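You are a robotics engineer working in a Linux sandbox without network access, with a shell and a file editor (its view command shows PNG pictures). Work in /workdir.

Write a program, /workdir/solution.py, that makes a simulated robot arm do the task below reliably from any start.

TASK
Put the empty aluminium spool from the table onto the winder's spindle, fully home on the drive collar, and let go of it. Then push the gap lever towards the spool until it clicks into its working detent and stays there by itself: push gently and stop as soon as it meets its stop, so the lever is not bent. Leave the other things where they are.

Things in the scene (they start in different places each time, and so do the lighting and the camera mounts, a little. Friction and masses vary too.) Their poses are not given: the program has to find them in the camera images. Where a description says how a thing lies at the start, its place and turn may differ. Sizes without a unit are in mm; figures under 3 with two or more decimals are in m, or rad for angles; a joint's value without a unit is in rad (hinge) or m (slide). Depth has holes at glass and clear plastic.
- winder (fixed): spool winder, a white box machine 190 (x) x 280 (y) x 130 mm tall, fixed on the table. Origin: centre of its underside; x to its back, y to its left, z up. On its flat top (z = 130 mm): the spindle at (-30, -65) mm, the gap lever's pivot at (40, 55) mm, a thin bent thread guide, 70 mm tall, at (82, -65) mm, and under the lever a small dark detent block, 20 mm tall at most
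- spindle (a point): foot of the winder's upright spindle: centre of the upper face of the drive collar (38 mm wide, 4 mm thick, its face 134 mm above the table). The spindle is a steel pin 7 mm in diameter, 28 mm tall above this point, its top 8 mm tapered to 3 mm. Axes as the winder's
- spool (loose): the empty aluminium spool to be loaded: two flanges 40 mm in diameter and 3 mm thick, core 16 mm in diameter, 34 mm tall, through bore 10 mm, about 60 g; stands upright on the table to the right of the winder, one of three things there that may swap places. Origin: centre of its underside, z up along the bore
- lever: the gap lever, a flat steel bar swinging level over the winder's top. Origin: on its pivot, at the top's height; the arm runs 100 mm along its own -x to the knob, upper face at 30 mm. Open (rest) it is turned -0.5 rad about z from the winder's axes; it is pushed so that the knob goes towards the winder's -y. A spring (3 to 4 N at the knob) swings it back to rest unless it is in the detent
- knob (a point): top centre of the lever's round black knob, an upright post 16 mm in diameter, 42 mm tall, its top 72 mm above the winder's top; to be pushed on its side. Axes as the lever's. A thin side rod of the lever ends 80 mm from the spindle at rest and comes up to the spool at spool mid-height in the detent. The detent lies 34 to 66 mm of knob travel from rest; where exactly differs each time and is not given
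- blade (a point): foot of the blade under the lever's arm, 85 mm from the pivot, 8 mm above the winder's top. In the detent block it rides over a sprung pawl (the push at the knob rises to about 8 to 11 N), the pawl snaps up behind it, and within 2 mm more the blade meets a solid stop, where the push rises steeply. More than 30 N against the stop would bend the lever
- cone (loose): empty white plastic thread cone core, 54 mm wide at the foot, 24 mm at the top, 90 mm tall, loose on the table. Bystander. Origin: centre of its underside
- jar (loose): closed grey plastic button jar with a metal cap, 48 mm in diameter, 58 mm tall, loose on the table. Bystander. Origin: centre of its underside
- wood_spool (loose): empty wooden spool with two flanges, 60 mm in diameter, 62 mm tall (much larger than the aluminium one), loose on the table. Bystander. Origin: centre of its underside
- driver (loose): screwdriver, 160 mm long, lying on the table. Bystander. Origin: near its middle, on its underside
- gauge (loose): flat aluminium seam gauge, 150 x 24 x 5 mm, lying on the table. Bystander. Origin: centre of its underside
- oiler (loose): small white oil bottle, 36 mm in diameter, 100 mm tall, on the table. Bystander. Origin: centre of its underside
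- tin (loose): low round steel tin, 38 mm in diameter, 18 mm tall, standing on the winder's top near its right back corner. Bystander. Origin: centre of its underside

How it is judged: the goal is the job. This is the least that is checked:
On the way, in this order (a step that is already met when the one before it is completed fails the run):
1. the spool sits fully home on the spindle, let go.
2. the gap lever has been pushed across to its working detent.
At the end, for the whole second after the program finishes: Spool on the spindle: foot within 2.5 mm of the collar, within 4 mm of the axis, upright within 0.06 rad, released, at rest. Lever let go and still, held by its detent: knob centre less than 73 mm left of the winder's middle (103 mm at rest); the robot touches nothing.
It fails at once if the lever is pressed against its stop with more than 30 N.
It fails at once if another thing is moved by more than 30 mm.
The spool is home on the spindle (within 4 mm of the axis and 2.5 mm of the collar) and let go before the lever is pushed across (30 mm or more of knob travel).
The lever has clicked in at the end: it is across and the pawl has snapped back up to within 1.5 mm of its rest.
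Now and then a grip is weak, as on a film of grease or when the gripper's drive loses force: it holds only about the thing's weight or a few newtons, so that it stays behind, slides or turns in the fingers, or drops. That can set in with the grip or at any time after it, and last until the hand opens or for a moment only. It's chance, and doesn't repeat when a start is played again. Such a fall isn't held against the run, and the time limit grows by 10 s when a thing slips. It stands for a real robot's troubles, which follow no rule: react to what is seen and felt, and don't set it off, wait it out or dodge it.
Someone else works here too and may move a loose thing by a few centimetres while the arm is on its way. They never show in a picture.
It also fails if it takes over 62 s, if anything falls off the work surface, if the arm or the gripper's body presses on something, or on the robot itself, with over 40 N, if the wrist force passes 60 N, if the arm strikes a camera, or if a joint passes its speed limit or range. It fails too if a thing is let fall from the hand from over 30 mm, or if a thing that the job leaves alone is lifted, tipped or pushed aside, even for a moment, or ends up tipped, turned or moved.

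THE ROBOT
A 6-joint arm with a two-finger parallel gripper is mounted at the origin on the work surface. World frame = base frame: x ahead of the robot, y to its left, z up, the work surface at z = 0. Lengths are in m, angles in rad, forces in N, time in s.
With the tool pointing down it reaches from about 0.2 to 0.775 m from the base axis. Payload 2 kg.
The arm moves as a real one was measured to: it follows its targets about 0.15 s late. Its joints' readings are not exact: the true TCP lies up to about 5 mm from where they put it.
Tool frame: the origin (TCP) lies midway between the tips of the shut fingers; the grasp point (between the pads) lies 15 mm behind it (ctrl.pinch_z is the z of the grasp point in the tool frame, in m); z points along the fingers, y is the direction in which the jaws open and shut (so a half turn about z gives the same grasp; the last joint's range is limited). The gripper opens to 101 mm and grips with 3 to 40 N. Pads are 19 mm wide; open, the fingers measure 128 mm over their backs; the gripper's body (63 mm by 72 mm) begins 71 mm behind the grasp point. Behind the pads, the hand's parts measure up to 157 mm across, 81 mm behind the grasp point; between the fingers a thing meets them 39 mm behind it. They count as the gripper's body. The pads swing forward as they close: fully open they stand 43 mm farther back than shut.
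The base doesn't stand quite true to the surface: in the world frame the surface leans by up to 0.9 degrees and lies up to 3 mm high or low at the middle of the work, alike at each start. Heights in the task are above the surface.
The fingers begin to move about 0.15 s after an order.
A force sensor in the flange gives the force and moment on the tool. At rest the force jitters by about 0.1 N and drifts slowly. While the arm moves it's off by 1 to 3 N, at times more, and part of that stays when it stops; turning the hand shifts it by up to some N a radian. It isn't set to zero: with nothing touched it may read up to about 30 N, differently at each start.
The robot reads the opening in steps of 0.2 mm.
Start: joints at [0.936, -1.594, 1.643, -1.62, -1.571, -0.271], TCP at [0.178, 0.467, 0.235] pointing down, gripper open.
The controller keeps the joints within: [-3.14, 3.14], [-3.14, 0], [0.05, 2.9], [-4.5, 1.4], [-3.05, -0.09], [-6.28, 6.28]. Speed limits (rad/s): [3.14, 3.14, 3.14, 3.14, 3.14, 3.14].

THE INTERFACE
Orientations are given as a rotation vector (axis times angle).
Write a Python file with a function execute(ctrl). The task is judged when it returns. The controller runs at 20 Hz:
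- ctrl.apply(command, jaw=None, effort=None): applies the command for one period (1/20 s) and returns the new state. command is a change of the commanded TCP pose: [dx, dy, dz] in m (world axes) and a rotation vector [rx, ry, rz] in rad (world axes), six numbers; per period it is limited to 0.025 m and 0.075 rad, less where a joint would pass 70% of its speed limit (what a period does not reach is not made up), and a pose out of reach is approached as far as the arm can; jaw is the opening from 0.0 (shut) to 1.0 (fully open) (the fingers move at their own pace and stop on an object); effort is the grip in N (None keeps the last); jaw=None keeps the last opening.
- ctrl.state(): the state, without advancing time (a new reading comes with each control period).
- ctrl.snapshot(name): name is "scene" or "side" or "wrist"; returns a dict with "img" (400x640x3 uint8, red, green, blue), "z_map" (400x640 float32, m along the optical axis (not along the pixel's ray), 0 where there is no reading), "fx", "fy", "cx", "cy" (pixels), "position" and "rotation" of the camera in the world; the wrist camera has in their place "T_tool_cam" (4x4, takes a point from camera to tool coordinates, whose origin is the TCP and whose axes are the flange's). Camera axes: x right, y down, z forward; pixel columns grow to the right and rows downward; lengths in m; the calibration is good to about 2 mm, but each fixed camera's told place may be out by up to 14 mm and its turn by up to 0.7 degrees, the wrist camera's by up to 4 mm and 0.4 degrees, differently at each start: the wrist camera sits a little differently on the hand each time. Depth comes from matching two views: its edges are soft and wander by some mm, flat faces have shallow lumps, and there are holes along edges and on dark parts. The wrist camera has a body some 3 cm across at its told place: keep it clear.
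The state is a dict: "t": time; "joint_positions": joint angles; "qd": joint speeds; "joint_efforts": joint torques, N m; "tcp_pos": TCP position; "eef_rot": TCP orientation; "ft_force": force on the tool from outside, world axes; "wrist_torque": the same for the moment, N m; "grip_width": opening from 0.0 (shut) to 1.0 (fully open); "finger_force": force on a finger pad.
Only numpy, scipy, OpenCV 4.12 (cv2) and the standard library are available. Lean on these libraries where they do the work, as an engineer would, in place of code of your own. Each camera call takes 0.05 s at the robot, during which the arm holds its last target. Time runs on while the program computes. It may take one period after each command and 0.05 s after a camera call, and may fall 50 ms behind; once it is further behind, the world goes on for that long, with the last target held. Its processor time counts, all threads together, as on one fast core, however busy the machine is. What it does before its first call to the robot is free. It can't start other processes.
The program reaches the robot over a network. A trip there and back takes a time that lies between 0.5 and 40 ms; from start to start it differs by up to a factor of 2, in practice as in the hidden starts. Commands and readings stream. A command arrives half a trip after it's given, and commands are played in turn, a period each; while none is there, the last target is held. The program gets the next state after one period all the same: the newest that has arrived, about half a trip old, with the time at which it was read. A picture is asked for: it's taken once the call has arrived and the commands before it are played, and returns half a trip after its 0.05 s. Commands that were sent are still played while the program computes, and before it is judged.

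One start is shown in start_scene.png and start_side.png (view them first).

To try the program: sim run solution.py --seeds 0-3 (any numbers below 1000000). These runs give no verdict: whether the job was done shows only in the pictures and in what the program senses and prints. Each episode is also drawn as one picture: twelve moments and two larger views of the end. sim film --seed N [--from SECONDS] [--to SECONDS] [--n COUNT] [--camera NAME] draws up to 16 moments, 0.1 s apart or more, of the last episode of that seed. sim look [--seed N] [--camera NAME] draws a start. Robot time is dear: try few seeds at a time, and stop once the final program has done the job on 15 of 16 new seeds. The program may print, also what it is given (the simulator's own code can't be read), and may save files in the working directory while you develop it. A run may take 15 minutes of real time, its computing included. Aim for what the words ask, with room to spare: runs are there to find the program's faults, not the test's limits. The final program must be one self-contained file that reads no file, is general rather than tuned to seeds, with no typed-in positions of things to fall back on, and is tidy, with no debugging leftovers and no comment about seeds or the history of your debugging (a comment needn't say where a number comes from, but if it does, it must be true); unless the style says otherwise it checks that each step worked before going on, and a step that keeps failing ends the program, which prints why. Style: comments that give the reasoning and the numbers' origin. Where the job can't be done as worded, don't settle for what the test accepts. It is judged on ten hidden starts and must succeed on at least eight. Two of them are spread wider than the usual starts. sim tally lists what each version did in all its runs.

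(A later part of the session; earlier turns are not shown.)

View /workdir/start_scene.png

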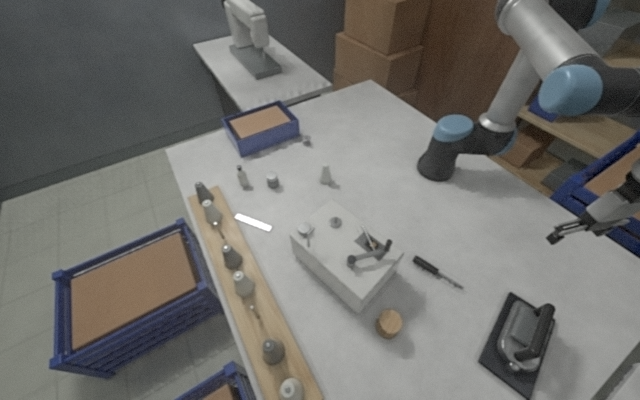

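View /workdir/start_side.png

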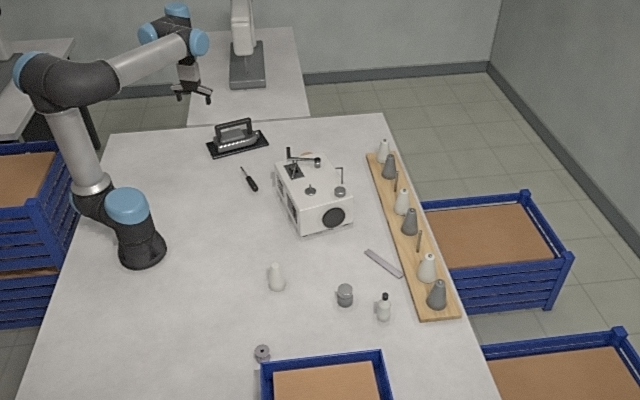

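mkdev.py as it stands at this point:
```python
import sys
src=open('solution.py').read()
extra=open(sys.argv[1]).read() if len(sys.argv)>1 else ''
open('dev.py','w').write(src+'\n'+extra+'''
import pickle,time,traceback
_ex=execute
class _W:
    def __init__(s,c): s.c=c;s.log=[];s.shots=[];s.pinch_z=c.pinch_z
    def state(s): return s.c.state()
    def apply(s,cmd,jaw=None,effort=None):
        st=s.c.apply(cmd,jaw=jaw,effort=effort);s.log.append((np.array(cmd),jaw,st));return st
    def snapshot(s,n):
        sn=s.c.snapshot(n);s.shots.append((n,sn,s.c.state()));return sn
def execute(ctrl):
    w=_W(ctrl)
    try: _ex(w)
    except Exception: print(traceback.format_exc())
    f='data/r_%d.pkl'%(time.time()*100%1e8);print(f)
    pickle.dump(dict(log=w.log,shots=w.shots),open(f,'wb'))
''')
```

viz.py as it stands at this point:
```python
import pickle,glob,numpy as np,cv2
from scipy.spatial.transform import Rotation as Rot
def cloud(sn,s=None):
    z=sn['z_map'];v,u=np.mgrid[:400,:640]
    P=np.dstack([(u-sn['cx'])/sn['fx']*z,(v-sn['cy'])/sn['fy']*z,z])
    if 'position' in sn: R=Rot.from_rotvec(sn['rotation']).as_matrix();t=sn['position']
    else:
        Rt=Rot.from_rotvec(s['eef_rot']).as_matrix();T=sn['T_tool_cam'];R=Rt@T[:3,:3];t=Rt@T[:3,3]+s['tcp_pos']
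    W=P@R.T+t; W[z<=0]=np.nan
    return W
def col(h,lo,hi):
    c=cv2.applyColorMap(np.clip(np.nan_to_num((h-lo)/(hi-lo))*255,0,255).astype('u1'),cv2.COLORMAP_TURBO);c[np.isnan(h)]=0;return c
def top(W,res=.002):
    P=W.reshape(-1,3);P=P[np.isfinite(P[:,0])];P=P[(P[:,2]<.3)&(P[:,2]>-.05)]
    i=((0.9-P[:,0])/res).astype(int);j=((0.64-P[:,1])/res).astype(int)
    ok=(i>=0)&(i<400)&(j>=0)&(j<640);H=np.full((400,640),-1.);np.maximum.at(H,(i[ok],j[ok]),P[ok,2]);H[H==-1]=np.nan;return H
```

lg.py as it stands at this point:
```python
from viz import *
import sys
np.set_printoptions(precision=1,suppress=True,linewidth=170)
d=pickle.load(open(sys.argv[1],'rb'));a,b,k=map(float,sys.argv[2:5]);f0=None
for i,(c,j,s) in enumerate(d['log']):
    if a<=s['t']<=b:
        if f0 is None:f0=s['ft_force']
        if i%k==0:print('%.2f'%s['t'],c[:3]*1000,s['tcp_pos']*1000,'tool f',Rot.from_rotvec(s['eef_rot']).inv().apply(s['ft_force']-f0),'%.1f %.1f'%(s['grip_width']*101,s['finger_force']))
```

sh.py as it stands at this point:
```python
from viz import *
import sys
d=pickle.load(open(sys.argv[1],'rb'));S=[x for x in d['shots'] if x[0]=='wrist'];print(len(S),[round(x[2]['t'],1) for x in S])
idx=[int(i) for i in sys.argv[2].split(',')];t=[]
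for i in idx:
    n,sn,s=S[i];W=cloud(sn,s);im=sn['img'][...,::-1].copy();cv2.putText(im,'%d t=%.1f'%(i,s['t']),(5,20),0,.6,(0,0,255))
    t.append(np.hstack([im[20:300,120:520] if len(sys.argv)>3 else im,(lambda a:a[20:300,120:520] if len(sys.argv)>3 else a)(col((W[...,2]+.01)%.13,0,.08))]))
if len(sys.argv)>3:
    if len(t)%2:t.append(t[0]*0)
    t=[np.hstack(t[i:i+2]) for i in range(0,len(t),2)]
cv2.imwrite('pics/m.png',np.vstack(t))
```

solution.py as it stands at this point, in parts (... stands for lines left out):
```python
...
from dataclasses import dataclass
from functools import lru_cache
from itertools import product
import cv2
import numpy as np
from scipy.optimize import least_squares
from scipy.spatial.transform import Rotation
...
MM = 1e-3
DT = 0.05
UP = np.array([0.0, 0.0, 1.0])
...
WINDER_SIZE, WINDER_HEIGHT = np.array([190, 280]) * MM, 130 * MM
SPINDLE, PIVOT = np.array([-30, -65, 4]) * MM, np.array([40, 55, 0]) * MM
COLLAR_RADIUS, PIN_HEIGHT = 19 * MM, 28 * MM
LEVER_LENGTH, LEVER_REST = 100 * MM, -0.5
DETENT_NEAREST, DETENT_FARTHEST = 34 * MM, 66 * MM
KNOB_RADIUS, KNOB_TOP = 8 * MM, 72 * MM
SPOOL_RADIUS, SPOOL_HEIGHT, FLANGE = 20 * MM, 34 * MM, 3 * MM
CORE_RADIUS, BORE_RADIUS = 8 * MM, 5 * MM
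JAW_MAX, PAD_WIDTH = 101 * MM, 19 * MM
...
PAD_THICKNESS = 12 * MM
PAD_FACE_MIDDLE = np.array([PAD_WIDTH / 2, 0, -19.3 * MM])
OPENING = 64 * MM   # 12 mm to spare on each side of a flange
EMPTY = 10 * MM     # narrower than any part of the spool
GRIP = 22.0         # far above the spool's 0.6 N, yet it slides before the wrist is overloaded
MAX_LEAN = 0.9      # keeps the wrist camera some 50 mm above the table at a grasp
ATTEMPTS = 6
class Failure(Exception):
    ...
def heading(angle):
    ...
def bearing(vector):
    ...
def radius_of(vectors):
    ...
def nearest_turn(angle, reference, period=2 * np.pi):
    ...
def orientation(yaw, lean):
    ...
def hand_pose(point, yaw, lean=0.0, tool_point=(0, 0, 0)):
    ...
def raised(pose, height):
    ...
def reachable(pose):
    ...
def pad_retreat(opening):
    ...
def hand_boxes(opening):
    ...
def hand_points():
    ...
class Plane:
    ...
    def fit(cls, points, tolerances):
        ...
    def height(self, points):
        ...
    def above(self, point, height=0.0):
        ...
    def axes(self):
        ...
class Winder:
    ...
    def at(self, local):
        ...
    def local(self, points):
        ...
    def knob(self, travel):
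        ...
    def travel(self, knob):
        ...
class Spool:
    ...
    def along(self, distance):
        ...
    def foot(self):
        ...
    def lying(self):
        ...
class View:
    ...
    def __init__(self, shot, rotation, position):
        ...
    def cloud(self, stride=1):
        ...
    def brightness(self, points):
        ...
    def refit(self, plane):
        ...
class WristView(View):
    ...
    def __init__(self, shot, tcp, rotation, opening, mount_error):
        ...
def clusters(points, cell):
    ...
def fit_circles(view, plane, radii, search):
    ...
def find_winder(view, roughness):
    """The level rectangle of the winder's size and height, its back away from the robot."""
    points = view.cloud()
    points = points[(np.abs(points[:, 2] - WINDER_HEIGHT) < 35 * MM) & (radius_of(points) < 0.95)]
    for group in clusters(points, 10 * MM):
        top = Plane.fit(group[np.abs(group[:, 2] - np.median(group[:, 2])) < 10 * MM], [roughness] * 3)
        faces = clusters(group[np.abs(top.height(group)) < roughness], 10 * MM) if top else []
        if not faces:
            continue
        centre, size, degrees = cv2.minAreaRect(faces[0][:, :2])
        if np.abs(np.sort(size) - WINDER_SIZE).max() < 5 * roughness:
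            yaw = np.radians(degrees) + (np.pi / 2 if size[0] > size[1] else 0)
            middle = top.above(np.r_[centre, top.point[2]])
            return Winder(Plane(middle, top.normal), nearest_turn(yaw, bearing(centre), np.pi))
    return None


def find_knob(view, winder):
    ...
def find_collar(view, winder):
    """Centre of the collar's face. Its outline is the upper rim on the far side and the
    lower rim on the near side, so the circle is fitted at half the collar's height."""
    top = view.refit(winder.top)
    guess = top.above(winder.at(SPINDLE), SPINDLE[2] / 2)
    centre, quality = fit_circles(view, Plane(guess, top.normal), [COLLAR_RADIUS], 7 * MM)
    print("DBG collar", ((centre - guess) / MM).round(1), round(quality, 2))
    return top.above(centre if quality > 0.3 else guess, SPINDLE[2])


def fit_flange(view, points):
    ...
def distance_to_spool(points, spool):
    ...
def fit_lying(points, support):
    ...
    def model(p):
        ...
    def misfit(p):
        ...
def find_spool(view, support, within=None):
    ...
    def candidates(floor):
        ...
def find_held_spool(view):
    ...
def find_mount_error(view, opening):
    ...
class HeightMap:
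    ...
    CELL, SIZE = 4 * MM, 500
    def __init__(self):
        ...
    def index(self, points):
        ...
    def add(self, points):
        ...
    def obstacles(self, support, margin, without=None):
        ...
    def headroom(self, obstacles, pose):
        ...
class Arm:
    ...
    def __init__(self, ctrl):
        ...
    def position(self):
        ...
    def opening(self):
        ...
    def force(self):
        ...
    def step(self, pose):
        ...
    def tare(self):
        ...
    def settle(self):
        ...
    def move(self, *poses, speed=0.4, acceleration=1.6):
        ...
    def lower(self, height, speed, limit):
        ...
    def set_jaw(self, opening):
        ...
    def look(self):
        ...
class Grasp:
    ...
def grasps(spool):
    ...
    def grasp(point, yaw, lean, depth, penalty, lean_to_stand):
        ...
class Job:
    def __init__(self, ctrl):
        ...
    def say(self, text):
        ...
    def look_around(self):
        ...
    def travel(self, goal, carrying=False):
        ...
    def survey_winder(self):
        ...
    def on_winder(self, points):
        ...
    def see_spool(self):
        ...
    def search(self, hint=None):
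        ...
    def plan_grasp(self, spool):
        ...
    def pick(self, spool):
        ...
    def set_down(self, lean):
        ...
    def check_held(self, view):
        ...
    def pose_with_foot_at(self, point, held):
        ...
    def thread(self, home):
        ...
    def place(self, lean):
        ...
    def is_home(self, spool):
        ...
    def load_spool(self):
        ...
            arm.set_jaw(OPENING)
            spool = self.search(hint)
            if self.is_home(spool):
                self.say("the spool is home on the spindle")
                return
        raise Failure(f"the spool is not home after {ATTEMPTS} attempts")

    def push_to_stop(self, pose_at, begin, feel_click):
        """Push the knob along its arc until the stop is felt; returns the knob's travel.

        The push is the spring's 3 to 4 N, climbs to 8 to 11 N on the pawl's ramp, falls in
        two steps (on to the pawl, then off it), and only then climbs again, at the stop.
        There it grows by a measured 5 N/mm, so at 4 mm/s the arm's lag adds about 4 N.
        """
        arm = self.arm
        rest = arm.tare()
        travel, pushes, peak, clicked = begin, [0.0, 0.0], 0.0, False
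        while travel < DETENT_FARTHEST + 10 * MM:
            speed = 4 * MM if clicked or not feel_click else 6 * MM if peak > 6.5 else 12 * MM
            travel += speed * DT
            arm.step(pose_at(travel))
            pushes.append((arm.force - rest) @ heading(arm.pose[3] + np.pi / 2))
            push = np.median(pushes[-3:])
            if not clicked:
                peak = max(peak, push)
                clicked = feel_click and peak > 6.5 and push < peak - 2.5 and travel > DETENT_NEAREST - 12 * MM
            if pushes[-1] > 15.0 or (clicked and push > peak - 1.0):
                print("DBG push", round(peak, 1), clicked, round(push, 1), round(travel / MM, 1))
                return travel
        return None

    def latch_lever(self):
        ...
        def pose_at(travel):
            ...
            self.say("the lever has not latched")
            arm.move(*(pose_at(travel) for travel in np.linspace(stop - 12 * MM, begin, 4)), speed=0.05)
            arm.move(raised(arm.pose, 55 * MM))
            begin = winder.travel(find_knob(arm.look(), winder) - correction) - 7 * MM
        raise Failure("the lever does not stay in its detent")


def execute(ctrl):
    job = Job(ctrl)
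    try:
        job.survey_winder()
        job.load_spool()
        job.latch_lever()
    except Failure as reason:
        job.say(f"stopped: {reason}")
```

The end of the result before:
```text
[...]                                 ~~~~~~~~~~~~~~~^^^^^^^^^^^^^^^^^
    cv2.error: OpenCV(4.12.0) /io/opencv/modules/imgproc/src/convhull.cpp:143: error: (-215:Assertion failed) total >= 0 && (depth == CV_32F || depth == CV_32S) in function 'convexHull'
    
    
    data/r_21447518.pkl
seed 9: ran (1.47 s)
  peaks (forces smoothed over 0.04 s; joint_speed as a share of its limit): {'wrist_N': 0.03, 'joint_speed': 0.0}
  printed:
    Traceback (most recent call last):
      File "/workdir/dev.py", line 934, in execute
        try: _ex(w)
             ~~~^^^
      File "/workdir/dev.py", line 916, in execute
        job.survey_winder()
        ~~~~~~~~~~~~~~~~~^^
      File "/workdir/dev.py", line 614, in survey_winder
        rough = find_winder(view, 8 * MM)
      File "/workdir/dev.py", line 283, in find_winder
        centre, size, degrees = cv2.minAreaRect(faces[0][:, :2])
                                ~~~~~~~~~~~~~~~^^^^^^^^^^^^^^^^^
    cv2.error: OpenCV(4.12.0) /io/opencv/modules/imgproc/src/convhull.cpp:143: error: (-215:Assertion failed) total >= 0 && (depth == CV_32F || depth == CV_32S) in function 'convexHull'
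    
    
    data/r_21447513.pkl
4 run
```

```bash
cd /workdir; wc -l solution.py; sed -i 's/cv2.minAreaRect(faces\[0\]\[:, :2\])/cv2.minAreaRect(faces[0][:, :2].astype(np.float32))/' solution.py
cat > off.py <<'E'
import pickle,sys,time
from solution import *
np.set_printoptions(precision=4,suppress=True,linewidth=170)
def wv(x,e): 
    n,sn,s=x;return WristView(sn,s['tcp_pos'],Rotation.from_rotvec(s['eef_rot']).as_matrix(),np.clip(s['grip_width'],0,1)*JAW_MAX,e)
def load(f):
    d=pickle.load(open(f,'rb'));S=[x for x in d['shots'] if x[0]=='wrist'];e=find_mount_error(wv(S[0],np.zeros(3)),JAW_MAX)
    w=find_winder(wv(S[1],e),3*MM);t=wv(S[1],e).refit(Plane(w.top.point-.13*w.top.normal,w.top.normal))
    return d,S,e,w,t
if __name__=='__main__':
  d,S,e,w,t=load(sys.argv[1]);print(e,w)
  sn=d['shots'][1][1];v=View(sn,Rotation.from_rotvec(sn['rotation']).as_matrix(),sn['position']);print(v.points.dtype,find_winder(v,8*MM))
  for i,x in enumerate(S[1:],1):
    t0=time.process_time();v=wv(x,e);t1=time.process_time()
    a=find_spool(v,v.refit(t));b=find_spool(v,v.refit(w.top),lambda p:(np.abs(w.local(p)[:,:2])<WINDER_SIZE/2+.015).all(1));t2=time.process_time()
    print(i,round(x[2]['t'],1),'%.3f %.3f'%(t1-t0,t2-t1),a,b,'held',find_held_spool(v))
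E
OMP_NUM_THREADS=1 python3 off.py data/r_21419117.pkl;OMP_NUM_THREADS=1 python3 off.py data/r_21412119.pkl
```

```text
920 solution.py
[ 0.0013  0.0012 -0.0047] Winder(top=Plane(point=array([0.5612, 0.0943, 0.1324]), normal=array([-0.0084,  0.0076,  0.9999])), yaw=np.float64(-0.053643121731084875))
float32 Winder(top=Plane(point=array([0.5732, 0.1034, 0.1335]), normal=array([-0.0148,  0.0083,  0.9999])), yaw=np.float64(-0.048957822425307995))
1 2.8 0.004 0.038 Spool(centre=array([ 0.4993, -0.099 ,  0.0204]), axis=array([-0.0371,  0.0023,  0.9993])) None held None
2 4.5 0.003 0.036 Spool(centre=array([ 0.4953, -0.0996,  0.0202]), axis=array([-0.0023,  0.0337,  0.9994])) None held None
3 7.2 0.003 0.028 Spool(centre=array([ 0.4996, -0.0988,  0.0192]), axis=array([-0.0096,  0.0099,  0.9999])) None held None
DBG lying [496.7 -97.9  22.1] 1.22 0.43 136 145 306
DBG lying [ 512.3 -102.5   22.3] 2.93 0.47 0 279 301
4 8.9 0.003 0.096 None None held Spool(centre=array([ 0.0003, -0.0001, -0.0128]), axis=array([-0.0046,  0.0139, -0.9999]))
DBG lying [510.5 -25.9  21.8] 1.49 0.97 0 115 304
5 9.5 0.003 0.060 None None held Spool(centre=array([ 0.0003,  0.    , -0.0127]), axis=array([-0.0035,  0.0132, -0.9999]))
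DBG lying [576.4 149.8 148.8] 0.21 0.99 62 0 151
6 12.7 0.003 0.064 None None held Spool(centre=array([ 0.0004,  0.0001, -0.0128]), axis=array([-0.0062,  0.0135, -0.9999]))
7 13.6 0.003 0.029 None None held Spool(centre=array([ 0.    , -0.0002, -0.0129]), axis=array([-0.0035,  0.0148, -0.9999]))
DBG lying [597.  161.5 149. ] 0.75 0.89 1 56 183
DBG lying [608.4 150.3 149.1] 0.13 0.87 0 57 83
8 14.5 0.003 0.094 None None held Spool(centre=array([ 0.0029, -0.0001, -0.0115]), axis=array([-0.0468,  0.0031, -0.9989]))
DBG lying [583.2 160.4 148.9] 1.37 0.71 8 47 69
9 15.3 0.003 0.057 None Spool(centre=array([0.5832, 0.1604, 0.1489]), axis=array([ 0.1973,  0.9803, -0.0051])) held Spool(centre=array([ 0.003 , -0.    , -0.0115]), axis=array([-0.0471,  0.0059, -0.9989]))
10 20.9 0.003 0.035 Spool(centre=array([ 0.3271, -0.0107,  0.0163]), axis=array([-0.0261,  0.0103,  0.9996])) None held None
11 22.2 0.003 0.030 Spool(centre=array([ 0.3277, -0.0117,  0.0157]), axis=array([-0.018 ,  0.0168,  0.9997])) None held None
12 23.7 0.003 0.030 Spool(centre=array([ 0.3265, -0.0117,  0.0158]), axis=array([-0.0113,  0.0074,  0.9999])) None held None
13 25.0 0.002 0.028 Spool(centre=array([ 0.3261, -0.0123,  0.0157]), axis=array([0.0001, 0.0127, 0.9999])) None held None
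14 26.4 0.003 0.029 Spool(centre=array([ 0.3282, -0.0114,  0.0154]), axis=array([-0.0158,  0.009 ,  0.9998])) None held Spool(centre=array([-0.0098, -0.0012, -0.0303]), axis=array([ 0.9773,  0.01  , -0.2117]))
[0.0026 0.0011 0.0007] Winder(top=Plane(point=array([0.5829, 0.1399, 0.1305]), normal=array([-0.0112,  0.0116,  0.9999])), yaw=np.float64(-0.10157349660784032))
float32 Winder(top=Plane(point=array([0.5885, 0.1396, 0.133 ]), normal=array([-0.0018,  0.0161,  0.9999])), yaw=np.float64(-0.11005246888643394))
1 2.7 0.004 0.037 Spool(centre=array([ 0.5044, -0.2065,  0.0201]), axis=array([-0.0262, -0.0045,  0.9996])) None held None
2 4.4 0.003 0.034 Spool(centre=array([ 0.5026, -0.2057,  0.0191]), axis=array([0.0031, 0.0201, 0.9998])) None held None
3 6.0 0.003 0.029 Spool(centre=array([ 0.5043, -0.2048,  0.0192]), axis=array([-0.0059,  0.0068,  1.    ])) None held None
DBG lying [ 506.1 -209.    22.5] 3.04 0.43 169 149 343
DBG lying [ 506.1 -207.9   22.5] 3.05 0.42 151 167 338
4 7.6 0.003 0.094 None None held Spool(centre=array([ 0.0007, -0.0001, -0.0133]), axis=array([-0.0122, -0.0081, -0.9999]))
5 8.3 0.003 0.023 None None held Spool(centre=array([ 0.0008, -0.0001, -0.0131]), axis=array([-0.0172, -0.0087, -0.9998]))
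6 10.8 0.003 0.037 None None held Spool(centre=array([ 0.0008, -0.    , -0.0132]), axis=array([-0.0162, -0.0083, -0.9998]))
7 11.6 0.003 0.036 None None held Spool(centre=array([ 0.0008, -0.0002, -0.0132]), axis=array([-0.016 , -0.0046, -0.9999]))
DBG lying [544.2  78.9 150.7] 3.07 0.41 144 149 306
DBG lying [544.2  78.9 150.7] 3.07 0.41 144 149 306
8 14.9 0.003 0.104 None None held Spool(centre=array([ 0.0005, -0.    , -0.0133]), axis=array([-0.0136, -0.0099, -0.9999]))
9 16.2 0.003 0.038 None Spool(centre=array([0.5435, 0.0797, 0.1516]), axis=array([-0.0125,  0.0111,  0.9999])) held None
10 17.7 0.003 0.036 None Spool(centre=array([0.5449, 0.0794, 0.1523]), axis=array([-0.0207,  0.0099,  0.9997])) held Spool(centre=array([-0.0097,  0.0001, -0.0318]), axis=array([ 0.9719,  0.0113, -0.235 ]))
11 28.5 0.003 0.037 None Spool(centre=array([0.5442, 0.0791, 0.1521]), axis=array([-0.0143,  0.0146,  0.9998])) held Spool(centre=array([-0.0098, -0.0028, -0.0315]), axis=array([ 0.9748,  0.0136, -0.2228]))
```

```bash
cd /workdir; python3 mkdev.py; sim run dev.py --seeds 6-9
```

```text
seed 6: ran (31.55 s, 0.33 s of it while the program computed)
  peaks (forces smoothed over 0.04 s; joint_speed as a share of its limit): {'wrist_N': 10.82, 'joint_speed': 0.49}
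  printed:
    DBG [ 1.3  1.2 -4.7] [0.561 0.094 0.132] -0.06
    DBG grasp [ 0.498 -0.094  0.01  -1.833  0.2  ] 0.02
    DBG grasp [ 0.501 -0.094  0.009 -1.833  0.2  ] 0.02
    DBG shift [ 0.6 -0.5 -0.3]
    DBG held [  3.   -0.1 -10.6] [  3.1  -0.  -10.6] [-0.2   0.02 -0.98] 0.03850625 20.59527763252845
    DBG held [  3.   -0.1 -10.5] [-0.2   0.01 -0.98] 20.581238414451946
    DBG collar [-2.7  1.  -0. ] 0.89
    DBG held [  3.   -0.2 -10.6] [-0.2   0.02 -0.98] 20.59123120852746
    DBG held [  3.   -0.2 -10.6] [-0.2   0.01 -0.98] 21.438381771877175
    DBG gap -0.0 [ 0.   0.  -0.8  0.   0. ]
    DBG lying [238.1 529.   16. ] 1.75 0.84 1 221 485
    DBG lying [236.9 528.7  16. ] 1.72 0.83 1 221 367
    DBG home [-2.7  0.7 -0.6] [-0.011  0.014  1.   ]
     18.9 s  the spool is home on the spindle
    DBG push 12.0 True 11.8 48.1
    DBG knob 48.1 45.9 [ 0.9  1.5 -0.3]
     30.2 s  the lever stays in its detent, 46 mm from rest
    data/r_21452419.pkl
seed 7: ran (28.98 s, 0.28 s of it while the program computed)
  peaks (forces smoothed over 0.04 s; joint_speed as a share of its limit): {'wrist_N': 10.73, 'joint_speed': 0.49}
  printed:
    DBG [ 0.7 -1.1 -2.9] [0.567 0.15  0.131] -0.14
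    DBG grasp [ 0.456 -0.149  0.009 -0.262  0.   ] 0.02
    DBG grasp [ 0.458 -0.147  0.008 -0.262  0.   ] 0.02
    DBG shift [ 0.8 -0.1 -0.1]
    DBG held [  0.7   0.2 -10.4] [  0.7  -0.  -10.3] [-0.01 -0.01 -1.  ] 0.03978979166666667 20.823449792604833
    DBG held [  0.9  -0.  -10.3] [-0.01 -0.01 -1.  ] 20.814205626082867
    DBG collar [-0.2  0.7 -0. ] 0.8
    DBG held [  0.9   0.1 -10.2] [-0.01 -0.01 -1.  ] 20.823774245319555
    DBG held [  0.7  -0.  -10.4] [-0.01 -0.01 -1.  ] 21.65862898877549
    DBG gap -0.0 [ 0.   0.  -0.8  0.   0. ]
    DBG lying [232.6 527.4  13.7] 1.43 0.78 3 187 333
    DBG lying [309.6 533.7  14.3] 0.99 0.56 176 101 509
    DBG lying [236.9 528.2  13.7] 1.79 0.62 9 209 325
    DBG home [-1.5  0.4 -0.9] [-0.008  0.017  1.   ]
     17.0 s  the spool is home on the spindle
    DBG push 9.4 True 8.5 40.8
    DBG knob 40.8 38.8 [2.1 0.6 0.3]
     27.7 s  the lever stays in its detent, 39 mm from rest
    data/r_21452249.pkl
seed 8: ran (29.85 s, 0.21 s of it while the program computed)
  peaks (forces smoothed over 0.04 s; joint_speed as a share of its limit): {'wrist_N': 26.17, 'joint_speed': 0.5}; upsets: ['spool was moved 16 mm at 4.9 s']
  printed:
    DBG [-0.4 -1.4 -2.2] [0.544 0.157 0.131] 0.15
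    DBG grasp [ 0.414 -0.334  0.011 -0.262  0.   ] 0.02
    DBG grasp [ 0.423 -0.319  0.009 -0.262  0.   ] 0.02
    DBG grasp [ 0.423 -0.319  0.009 -0.262  0.   ] 0.02
    DBG shift [ 0.5  0.  -0. ]
    DBG held [  0.6   0.6 -10.4] [  0.6   0.6 -10.4] [-0.01 -0.01 -1.  ] 0.03978979166666667 20.800207786692226
    DBG held [  0.5   0.5 -10.4] [-0.01 -0.01 -1.  ] 20.794824990828147
    DBG collar [-2.   1.7 -0. ] 0.8
    DBG held [  0.5   0.4 -10.4] [-0.01 -0.01 -1.  ] 20.79927088876616
    DBG held [  0.6   0.4 -10.4] [-0.01 -0.01 -1.  ] 21.670995236446906
    DBG gap 0.1 [ 0.   0.  -0.6  0.   0. ]
    DBG home [-2.4  1.5 -0.8] [-0.012  0.011  1.   ]
     18.8 s  the spool is home on the spindle
    DBG push 14.4 False 14.4 56.6
    DBG knob 56.6 52.5 [0.7 2.  0.8]
     28.5 s  the lever stays in its detent, 53 mm from rest
    data/r_21452450.pkl
seed 9: ran (37.23 s, 0.53 s of it while the program computed)
  peaks (forces smoothed over 0.04 s; joint_speed as a share of its limit): {'wrist_N': 12.14, 'joint_speed': 0.49}; upsets: ['spool was moved 22 mm at 4.9 s']
  printed:
    DBG [ 1.   1.6 -2.9] [0.589 0.088 0.133] 0.15
    DBG grasp [ 0.552 -0.263  0.012 -0.262  0.   ] 0.02
    DBG grasp [ 0.533 -0.273  0.011 -0.262  0.   ] 0.02
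    DBG grasp [ 0.533 -0.273  0.011 -0.262  0.   ] 0.02
    DBG shift [ 0.1 -0.1 -0.3]
    DBG held [  0.6  -0.2 -10.2] [-1.4 -0.1  1.1] [-0.02 -0.   -1.  ] 0.03905633928571429 2.195242279219798
     10.7 s  the spool slides in the fingers
    DBG home [ -37.  -292.4 -132.8] [-0.006  0.017  1.   ]
    DBG grasp [ 0.532 -0.273  0.011 -0.262  0.   ] 0.02
    DBG grasp [ 0.532 -0.272  0.011 -0.262  0.   ] 0.02
    DBG shift [ 0.2 -0.  -0.3]
    DBG held [  0.4   0.1 -10.3] [  0.4   0.1 -10.3] [-0.02 -0.01 -1.  ] 0.03850625 21.72132633451838
    DBG held [  0.6   0.  -10.4] [-0.02 -0.01 -1.  ] 21.698785906482954
    DBG collar [-3.2  0.7 -0.1] 0.79
    DBG held [  0.4   0.1 -10.3] [-0.02 -0.01 -1.  ] 21.71609651762992
    DBG held [  0.6   0.1 -10.4] [-0.02 -0.01 -1.  ] 22.856720108538866
    DBG gap -0.4 [ 0.   0.  -1.2  0.   0. ]
    DBG lying [365.9 300.6  16.1] 1.54 0.83 1 0 597
    DBG lying [ 436.  -176.3   23.1] 0.31 0.97 58 0 310
    DBG lying [366.2 302.9  16.1] 0.92 0.82 1 0 304
    DBG lying [ 434.1 -173.7   23. ] 0.23 0.99 58 0 176
    DBG home [-3.5  0.9 -0.9] [-0.007  0.004  1.   ]
     25.1 s  the spool is home on the spindle
    DBG push 9.0 True 8.4 39.6
    DBG knob 39.6 37.0 [0.8 1.5 0.3]
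     35.9 s  the lever stays in its detent, 37 mm from rest
    data/r_21453766.pkl
seed 6 drawn, picture: /workdir/pics/film_14_6.png
seed 7 drawn, picture: /workdir/pics/film_14_7.png
seed 8 drawn, picture: /workdir/pics/film_14_8.png
seed 9 drawn, picture: /workdir/pics/film_14_9.png
4 run
```

```bash
cd /workdir; cat > lev.py <<'E'
from viz import *
import sys
ims=[]
for f in sys.argv[1:]:
    L=pickle.load(open(f,'rb'))['log']
    i1=max(i for i,(c,j,s) in enumerate(L) if j==0 and s['grip_width']<.01 and s['finger_force']>.3)
    i0=i1
    while any(s['finger_force']>.1 for c,j,s in L[i0-6:i0]):i0-=1
    i0-=12;S=[x[2] for x in L[i0:i1+12]];f0=np.mean([s['ft_force'] for s in S[:3]],0)
    im=np.full((260,900,3),255,'u1')
    for n in range(0,26,5):cv2.line(im,(0,240-n*9),(900,240-n*9),(200,200,200))
    F=np.array([Rot.from_rotvec(s['eef_rot']).inv().apply(s['ft_force']-f0) for s in S]);t=np.array([s['t']-S[0]['t'] for s in S])
    for y,c in((-F[:,1],(255,0,0)),(F[:,0],(0,160,0)),(np.array([s['finger_force'] for s in S])*2.4,(0,0,255)),(np.array([np.linalg.norm(x[0][:3])*2e4 for x in L[i0:i1+12]]),(0,0,0))):
        cv2.polylines(im,[np.c_[t*70,240-y*9].astype('i4')],False,c,1,cv2.LINE_AA)
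    cv2.putText(im,f,(5,15),0,.5,(0,0,0));ims.append(im)
if len(ims)%2:ims.append(ims[0]*0+255)
cv2.imwrite('pics/m.png',np.vstack([np.hstack(ims[i:i+2]) for i in range(0,len(ims),2)]))
E
python3 lev.py data/r_21452419.pkl data/r_21452249.pkl data/r_21452450.pkl data/r_21453766.pkl data/r_21412119.pkl; python3 lg.py data/r_21452450.pkl 24.5 27.3 1
```

View /workdir/pics/m.png

```text
24.51 [-0.2 -0.6  0. ] [478.7 247.8 175.6] tool f [0. 0. 0.] -0.0 1.3
24.56 [-0.2 -0.6  0. ] [478.6 247.2 175.6] tool f [-0.1  0.2 -0. ] -0.0 1.3
24.61 [-0.2 -0.6  0. ] [478.4 246.6 175.6] tool f [ 0.4 -0.2  0.1] -0.0 1.3
24.66 [-0.1 -0.6  0. ] [478.2 246.1 175.6] tool f [0.4 0.4 0.2] -0.0 1.3
24.71 [-0.1 -0.6  0. ] [478.  245.5 175.6] tool f [0.2 0.6 0.2] -0.0 1.3
24.76 [-0.1 -0.6  0. ] [477.9 244.9 175.6] tool f [-0.6  0.7 -0.1] -0.0 1.3
24.81 [-0.1 -0.6  0. ] [477.7 244.3 175.7] tool f [-0.5  0.3 -0.1] -0.0 1.3
24.86 [-0.1 -0.6  0. ] [477.6 243.7 175.7] tool f [ 0.   0.8 -0.4] -0.0 1.3
24.91 [-0.1 -0.6  0. ] [477.5 243.1 175.7] tool f [-0.3  0.3 -0.2] -0.0 1.3
24.96 [-0.1 -0.6  0. ] [477.3 242.5 175.7] tool f [ 0.2 -0.8  0.1] -0.0 1.7
25.01 [-0.1 -0.6  0. ] [477.2 242.1 175.7] tool f [-0.1 -1.7 -0.1] -0.0 2.3
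25.06 [-0.1 -0.6  0. ] [477.  241.6 175.7] tool f [ 0.1 -3.4 -0.1] -0.0 3.0
25.11 [-0.1 -0.6  0. ] [476.9 241.2 175.8] tool f [-0.  -4.4 -2.2] -0.0 1.7
25.16 [-0.1 -0.6  0. ] [476.8 240.4 175.9] tool f [-0.6 -0.8 -2.8] -0.0 4.0
25.21 [-0.1 -0.6  0. ] [476.8 240.  176. ] tool f [-0.6 -4.1 -2.8] -0.0 3.7
25.26 [-0.1 -0.6  0. ] [476.6 239.5 176. ] tool f [ 0.2 -4.1 -2.8] -0.0 3.8
25.31 [-0.1 -0.6  0. ] [476.5 238.9 176. ] tool f [ 0.3 -4.2 -2.5] -0.0 3.9
25.36 [-0.1 -0.6  0. ] [476.4 238.3 176. ] tool f [ 0.2 -3.7 -2.2] -0.0 3.9
25.41 [-0.1 -0.6  0. ] [476.3 237.7 176. ] tool f [-0.6 -3.8 -2.3] -0.0 4.0
25.46 [-0.1 -0.6  0. ] [476.2 237.1 176. ] tool f [-0.4 -4.4 -1.9] -0.0 4.0
25.51 [-0.1 -0.6  0. ] [476.1 236.5 176.1] tool f [-0.5 -5.  -2.1] -0.0 4.1
25.56 [-0.1 -0.6  0. ] [476.  236.  176.1] tool f [-0.4 -4.2 -2.3] -0.0 4.1
25.61 [-0.1 -0.6  0. ] [475.9 235.4 176. ] tool f [-0.5 -4.3 -2.1] -0.0 4.2
25.66 [-0.1 -0.6  0. ] [475.8 234.8 176.1] tool f [ 0.1 -4.  -1.7] -0.0 4.3
25.71 [-0.1 -0.6  0. ] [475.7 234.2 176.1] tool f [-0.1 -4.8 -2.3] -0.0 4.4
25.76 [-0.1 -0.6  0. ] [475.6 233.4 176.1] tool f [-1.6  2.9 -0.8] -0.0 0.9
25.81 [-0.1 -0.6  0. ] [475.5 232.6 176. ] tool f [-1.1 -1.3 -2.9] -0.0 2.8
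25.86 [-0.1 -0.6  0. ] [475.4 232.  176.1] tool f [-0.8 -0.7 -2.5] -0.0 2.8
25.91 [-0.1 -0.6  0. ] [475.4 231.4 176.1] tool f [-0.9 -1.2 -2.4] -0.0 2.8
25.96 [-0.1 -0.6  0. ] [475.3 230.8 176.1] tool f [-0.7 -1.3 -2.6] -0.0 2.8
26.01 [-0.1 -0.6  0. ] [475.2 230.2 176.1] tool f [-0.9 -0.7 -2.7] -0.0 2.8
26.06 [-0.  -0.6  0. ] [475.2 229.5 176.1] tool f [-1.1 -0.7 -2.8] -0.0 2.8
26.11 [-0.  -0.6  0. ] [475.1 228.9 176.1] tool f [-1.3 -1.  -2.1] -0.0 2.8
26.16 [-0.  -0.6  0. ] [475.1 228.3 176.1] tool f [-1.3 -0.9 -2.4] -0.0 2.8
26.21 [-0.  -0.6  0. ] [475.  227.7 176.1] tool f [-0.9 -0.8 -2.2] -0.0 2.8
26.26 [-0.  -0.6  0. ] [475.  227.1 176.1] tool f [-1.4 -0.5 -1.7] -0.0 2.8
26.31 [-0.  -0.6  0. ] [474.9 226.5 176.1] tool f [-0.6 -0.9 -1.9] -0.0 2.8
26.36 [-0.  -0.6  0. ] [474.9 225.9 176.1] tool f [-0.5 -0.8 -2.5] -0.0 2.8
26.41 [-0.  -0.6  0. ] [474.8 225.3 176.1] tool f [-0.9 -0.8 -2.2] -0.0 2.8
26.46 [-0.  -0.6  0. ] [474.8 224.6 176.1] tool f [-1.6  3.  -1.7] -0.0 1.2
26.51 [-0.  -0.6  0. ] [474.7 223.8 176.1] tool f [-0.8  1.2 -1.8] -0.0 1.7
26.56 [-0.  -0.6  0. ] [474.7 223.2 176.1] tool f [-2.1  1.5 -1.9] -0.0 1.7
26.61 [-0.  -0.6  0. ] [474.7 222.6 176.1] tool f [-1.6  0.5 -1.2] -0.0 2.3
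26.66 [-0.  -0.6  0. ] [474.7 222.3 176.1] tool f [-1.  -3.  -1.1] -0.0 3.8
26.71 [ 0.  -0.6  0. ] [474.6 222.  176.1] tool f [-0.3 -5.7 -1.4] -0.0 5.1
26.76 [ 0.  -0.6  0. ] [474.5 221.8 176.2] tool f [-0.  -9.4 -0.7] -0.0 6.6
26.81 [ 0.  -0.3  0. ] [474.5 221.6 176.2] tool f [  0.4 -13.2  -0.6] -0.0 8.2
26.86 [ 0.  -0.3  0. ] [474.4 221.4 176.2] tool f [  1.8 -16.5   0.1] -0.0 9.9
26.91 [ 0.   0.4 -0. ] [474.3 221.3 176.2] tool f [  1.6 -19.2   0.3] -0.0 11.3
26.96 [ 0.   1.1 -0. ] [474.3 221.2 176.2] tool f [  2.4 -20.9   0.2] -0.0 12.3
27.01 [ 0.1  1.6 -0. ] [474.2 221.2 176.2] tool f [  2.5 -20.8   0.3] -0.0 12.4
27.06 [ 0.1  1.9 -0. ] [474.2 221.4 176.2] tool f [  1.5 -18.7   0.2] -0.0 11.3
27.11 [ 0.1  2.  -0. ] [474.3 221.6 176.2] tool f [  0.8 -13.   -1. ] -0.0 8.8
27.16 [ 0.1  1.9 -0. ] [474.5 222.1 176.2] tool f [-0.6 -6.7 -1.2] -0.0 5.6
27.21 [ 0.1  1.6 -0. ] [474.6 222.7 176.1] tool f [-1.7  0.8 -1.6] -0.0 2.4
27.26 [ 0.1  1.2 -0. ] [474.9 223.8 176.1] tool f [-1.8  2.1 -2.2] -0.0 2.6
```

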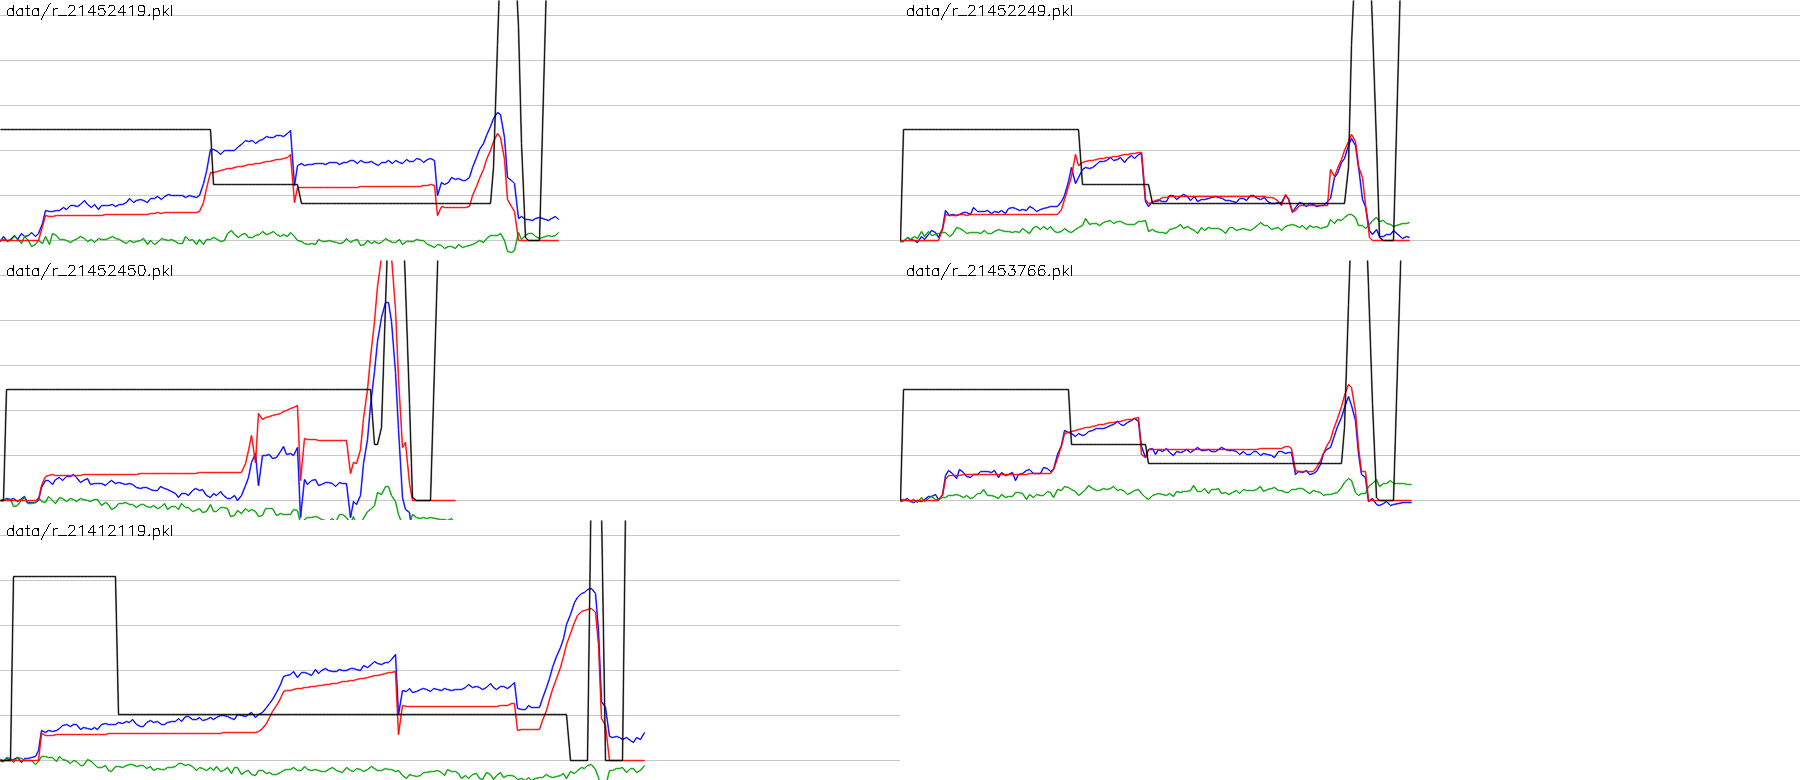

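```bash
cd /workdir; python3 - <<'E'
s=open('solution.py').read()
a=s.index('    def push_to_stop');b=s.index('def execute')
s=s[:a]+'''    def push_to_stop(self, pose_at, travel, feel_pawl):
        """Push the knob along its arc until the stop is felt; returns the travel there, or None.

        The push is the spring's 3 to 4 N, climbs to 8 to 11 N on the pawl's ramp, falls in
        two steps (on to the pawl, then off it), and only then climbs again, at the stop.
        There it grows by a measured 5 N/mm, so at 4 mm/s the arm's lag adds about 4 N.
        Only changes within a second are used for this, since the sensor drifts.
        """
        arm = self.arm
        rest = arm.tare()
        readings, pushes = [0.0, 0.0], []
        stage = "spring"
        while travel < DETENT_FARTHEST + 10 * MM:
            speed = {"spring": 11 * MM, "ramp": 6 * MM, "past crest": 4 * MM}[stage]
            travel += speed * DT
            arm.step(pose_at(travel))
            across_arm = heading(self.winder.yaw + LEVER_REST + travel / LEVER_LENGTH + np.pi / 2)
            readings.append((arm.force - rest) @ across_arm)
            pushes = pushes[-19:] + [np.median(readings[-3:])]
            rise, fall = pushes[-1] - min(pushes), max(pushes) - pushes[-1]
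            # No pawl takes this much. The pad reads about 0.45 of the push and does not drift.
            if readings[-1] > 15.0 or arm.state["finger_force"] > 6.2:
                print("DBG push limit", stage)
                return travel
            # The ramp begins a measured 18 mm before the detent.
            if stage == "spring" and travel > DETENT_NEAREST - 20 * MM and rise > 2.0:
                stage = "ramp"
            elif stage == "ramp" and fall > 2.2:
                stage = "past crest"
            elif stage == "past crest" and feel_pawl and rise > 4.0:
                return travel
        return None

    def latch_lever(self):
        arm, winder = self.arm, self.winder
        arm.jaw, arm.effort = 0.0, 40.0  # shut hard, the fingers are one stiff pusher
        # A finger's back stands square to the push in the middle of the detent's range. The
        # hand does not turn with the lever, as that would shift the force reading.
        yaw = winder.yaw + LEVER_REST + (DETENT_NEAREST + DETENT_FARTHEST) / 2 / LEVER_LENGTH
        beside = (KNOB_RADIUS + PAD_THICKNESS) * heading(yaw + np.pi / 2) - 26 * MM * UP  # tips 16 mm over the arm
        gap, lift = 7 * MM, 55 * MM
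        correction = np.zeros(3)

        def pose_at(travel):
            return hand_pose(winder.knob(travel) + correction + beside, yaw)

        self.travel(raised(pose_at(-gap), lift))
        correction = find_knob(arm.look(), winder) - winder.knob(0)
        if np.linalg.norm(correction) > 12 * MM:
            raise Failure("the lever is not at rest")
        reached = 0.0
        # Should the lever swing back, the pawl was misread: then go by the force limit alone.
        for feel_pawl in (True, False, False):
            arm.move(raised(pose_at(reached - gap), lift), pose_at(reached - gap), speed=0.15)
            stop = self.push_to_stop(pose_at, reached - gap, feel_pawl)
            # Back off until the knob no longer follows, so that the lever never flies back.
            hand = DETENT_FARTHEST + 10 * MM if stop is None else stop
            while True:
                hand -= 14 * MM
                arm.move(pose_at(hand), speed=0.05)
                reached = winder.travel(find_knob(arm.look(), winder) - correction)
                if reached > hand + 6 * MM or hand < -gap:
                    break
            arm.move(raised(arm.pose, lift))
            print("DBG knob", round(stop / MM, 1), round(reached / MM, 1), (correction / MM).round(1))
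            if stop is None:
                raise Failure("the lever has met no stop")
            # A latched lever stays within 2 mm of its stop; the arm's give adds about 3 mm.
            if reached > stop - 7 * MM and reached > DETENT_NEAREST - 4 * MM:
                self.say(f"the lever stays in its detent, {reached / MM:.0f} mm from rest")
                return
            self.say("the lever has not latched")
        raise Failure("the lever does not stay in its detent")


'''+s[b:]
s=s.replace("[COLLAR_RADIUS], 7 * MM)","[COLLAR_RADIUS], 9 * MM)")
open('solution.py','w').write(s)
E
cat > x2.py <<'E'
_ls=Job.load_spool
def load_spool(self):
    arm=self.arm
    spool,g=self.pick(self.search())
    spot=self.table.above(np.r_[0.42,-0.06,0] if self.winder.top.point[0]>.6 else np.r_[0.37,-0.12,0])
    yaw=-0.3+1.2*((int(spool.centre[0]*1e4)%3)-1)
    self.travel(hand_pose(spot+.06*UP,yaw+np.pi,-0.9),carrying=True)
    arm.move(hand_pose(spot+.037*UP,yaw+np.pi,-1.12))
    arm.set_jaw(OPENING);arm.tare();arm.tare()
    arm.move(raised(arm.pose,.08))
    self.say('--- laid down')
    _ls(self)
Job.load_spool=load_spool
Job.latch_lever=lambda s:None
E
python3 mkdev.py x2.py; sim run dev.py --seeds 7 | tee out.txt
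```

```text
seed 7: ran (10.97 s, 0.1 s of it while the program computed)
  peaks (forces smoothed over 0.04 s; joint_speed as a share of its limit): {'wrist_N': 37.98, 'joint_speed': 0.35}
  printed:
    DBG [ 0.7 -1.1 -2.9] [0.567 0.15  0.131] -0.14
    DBG grasp [ 0.456 -0.149  0.009 -0.262  0.   ] 0.02
    DBG grasp [ 0.457 -0.147  0.008 -0.262  0.   ] 0.02
    DBG shift [ 0.9 -0.1 -0.1]
    DBG held [  0.6   0.2 -10.4] [-3. -0.  1.] [-0.01 -0.   -1.  ] 0.03887297619047619 4.604941141942618
      9.6 s  stopped: the spool slides in the fingers
    data/r_21459876.pkl
seed 7 drawn, picture: /workdir/pics/film_15_7.png
1 run
```

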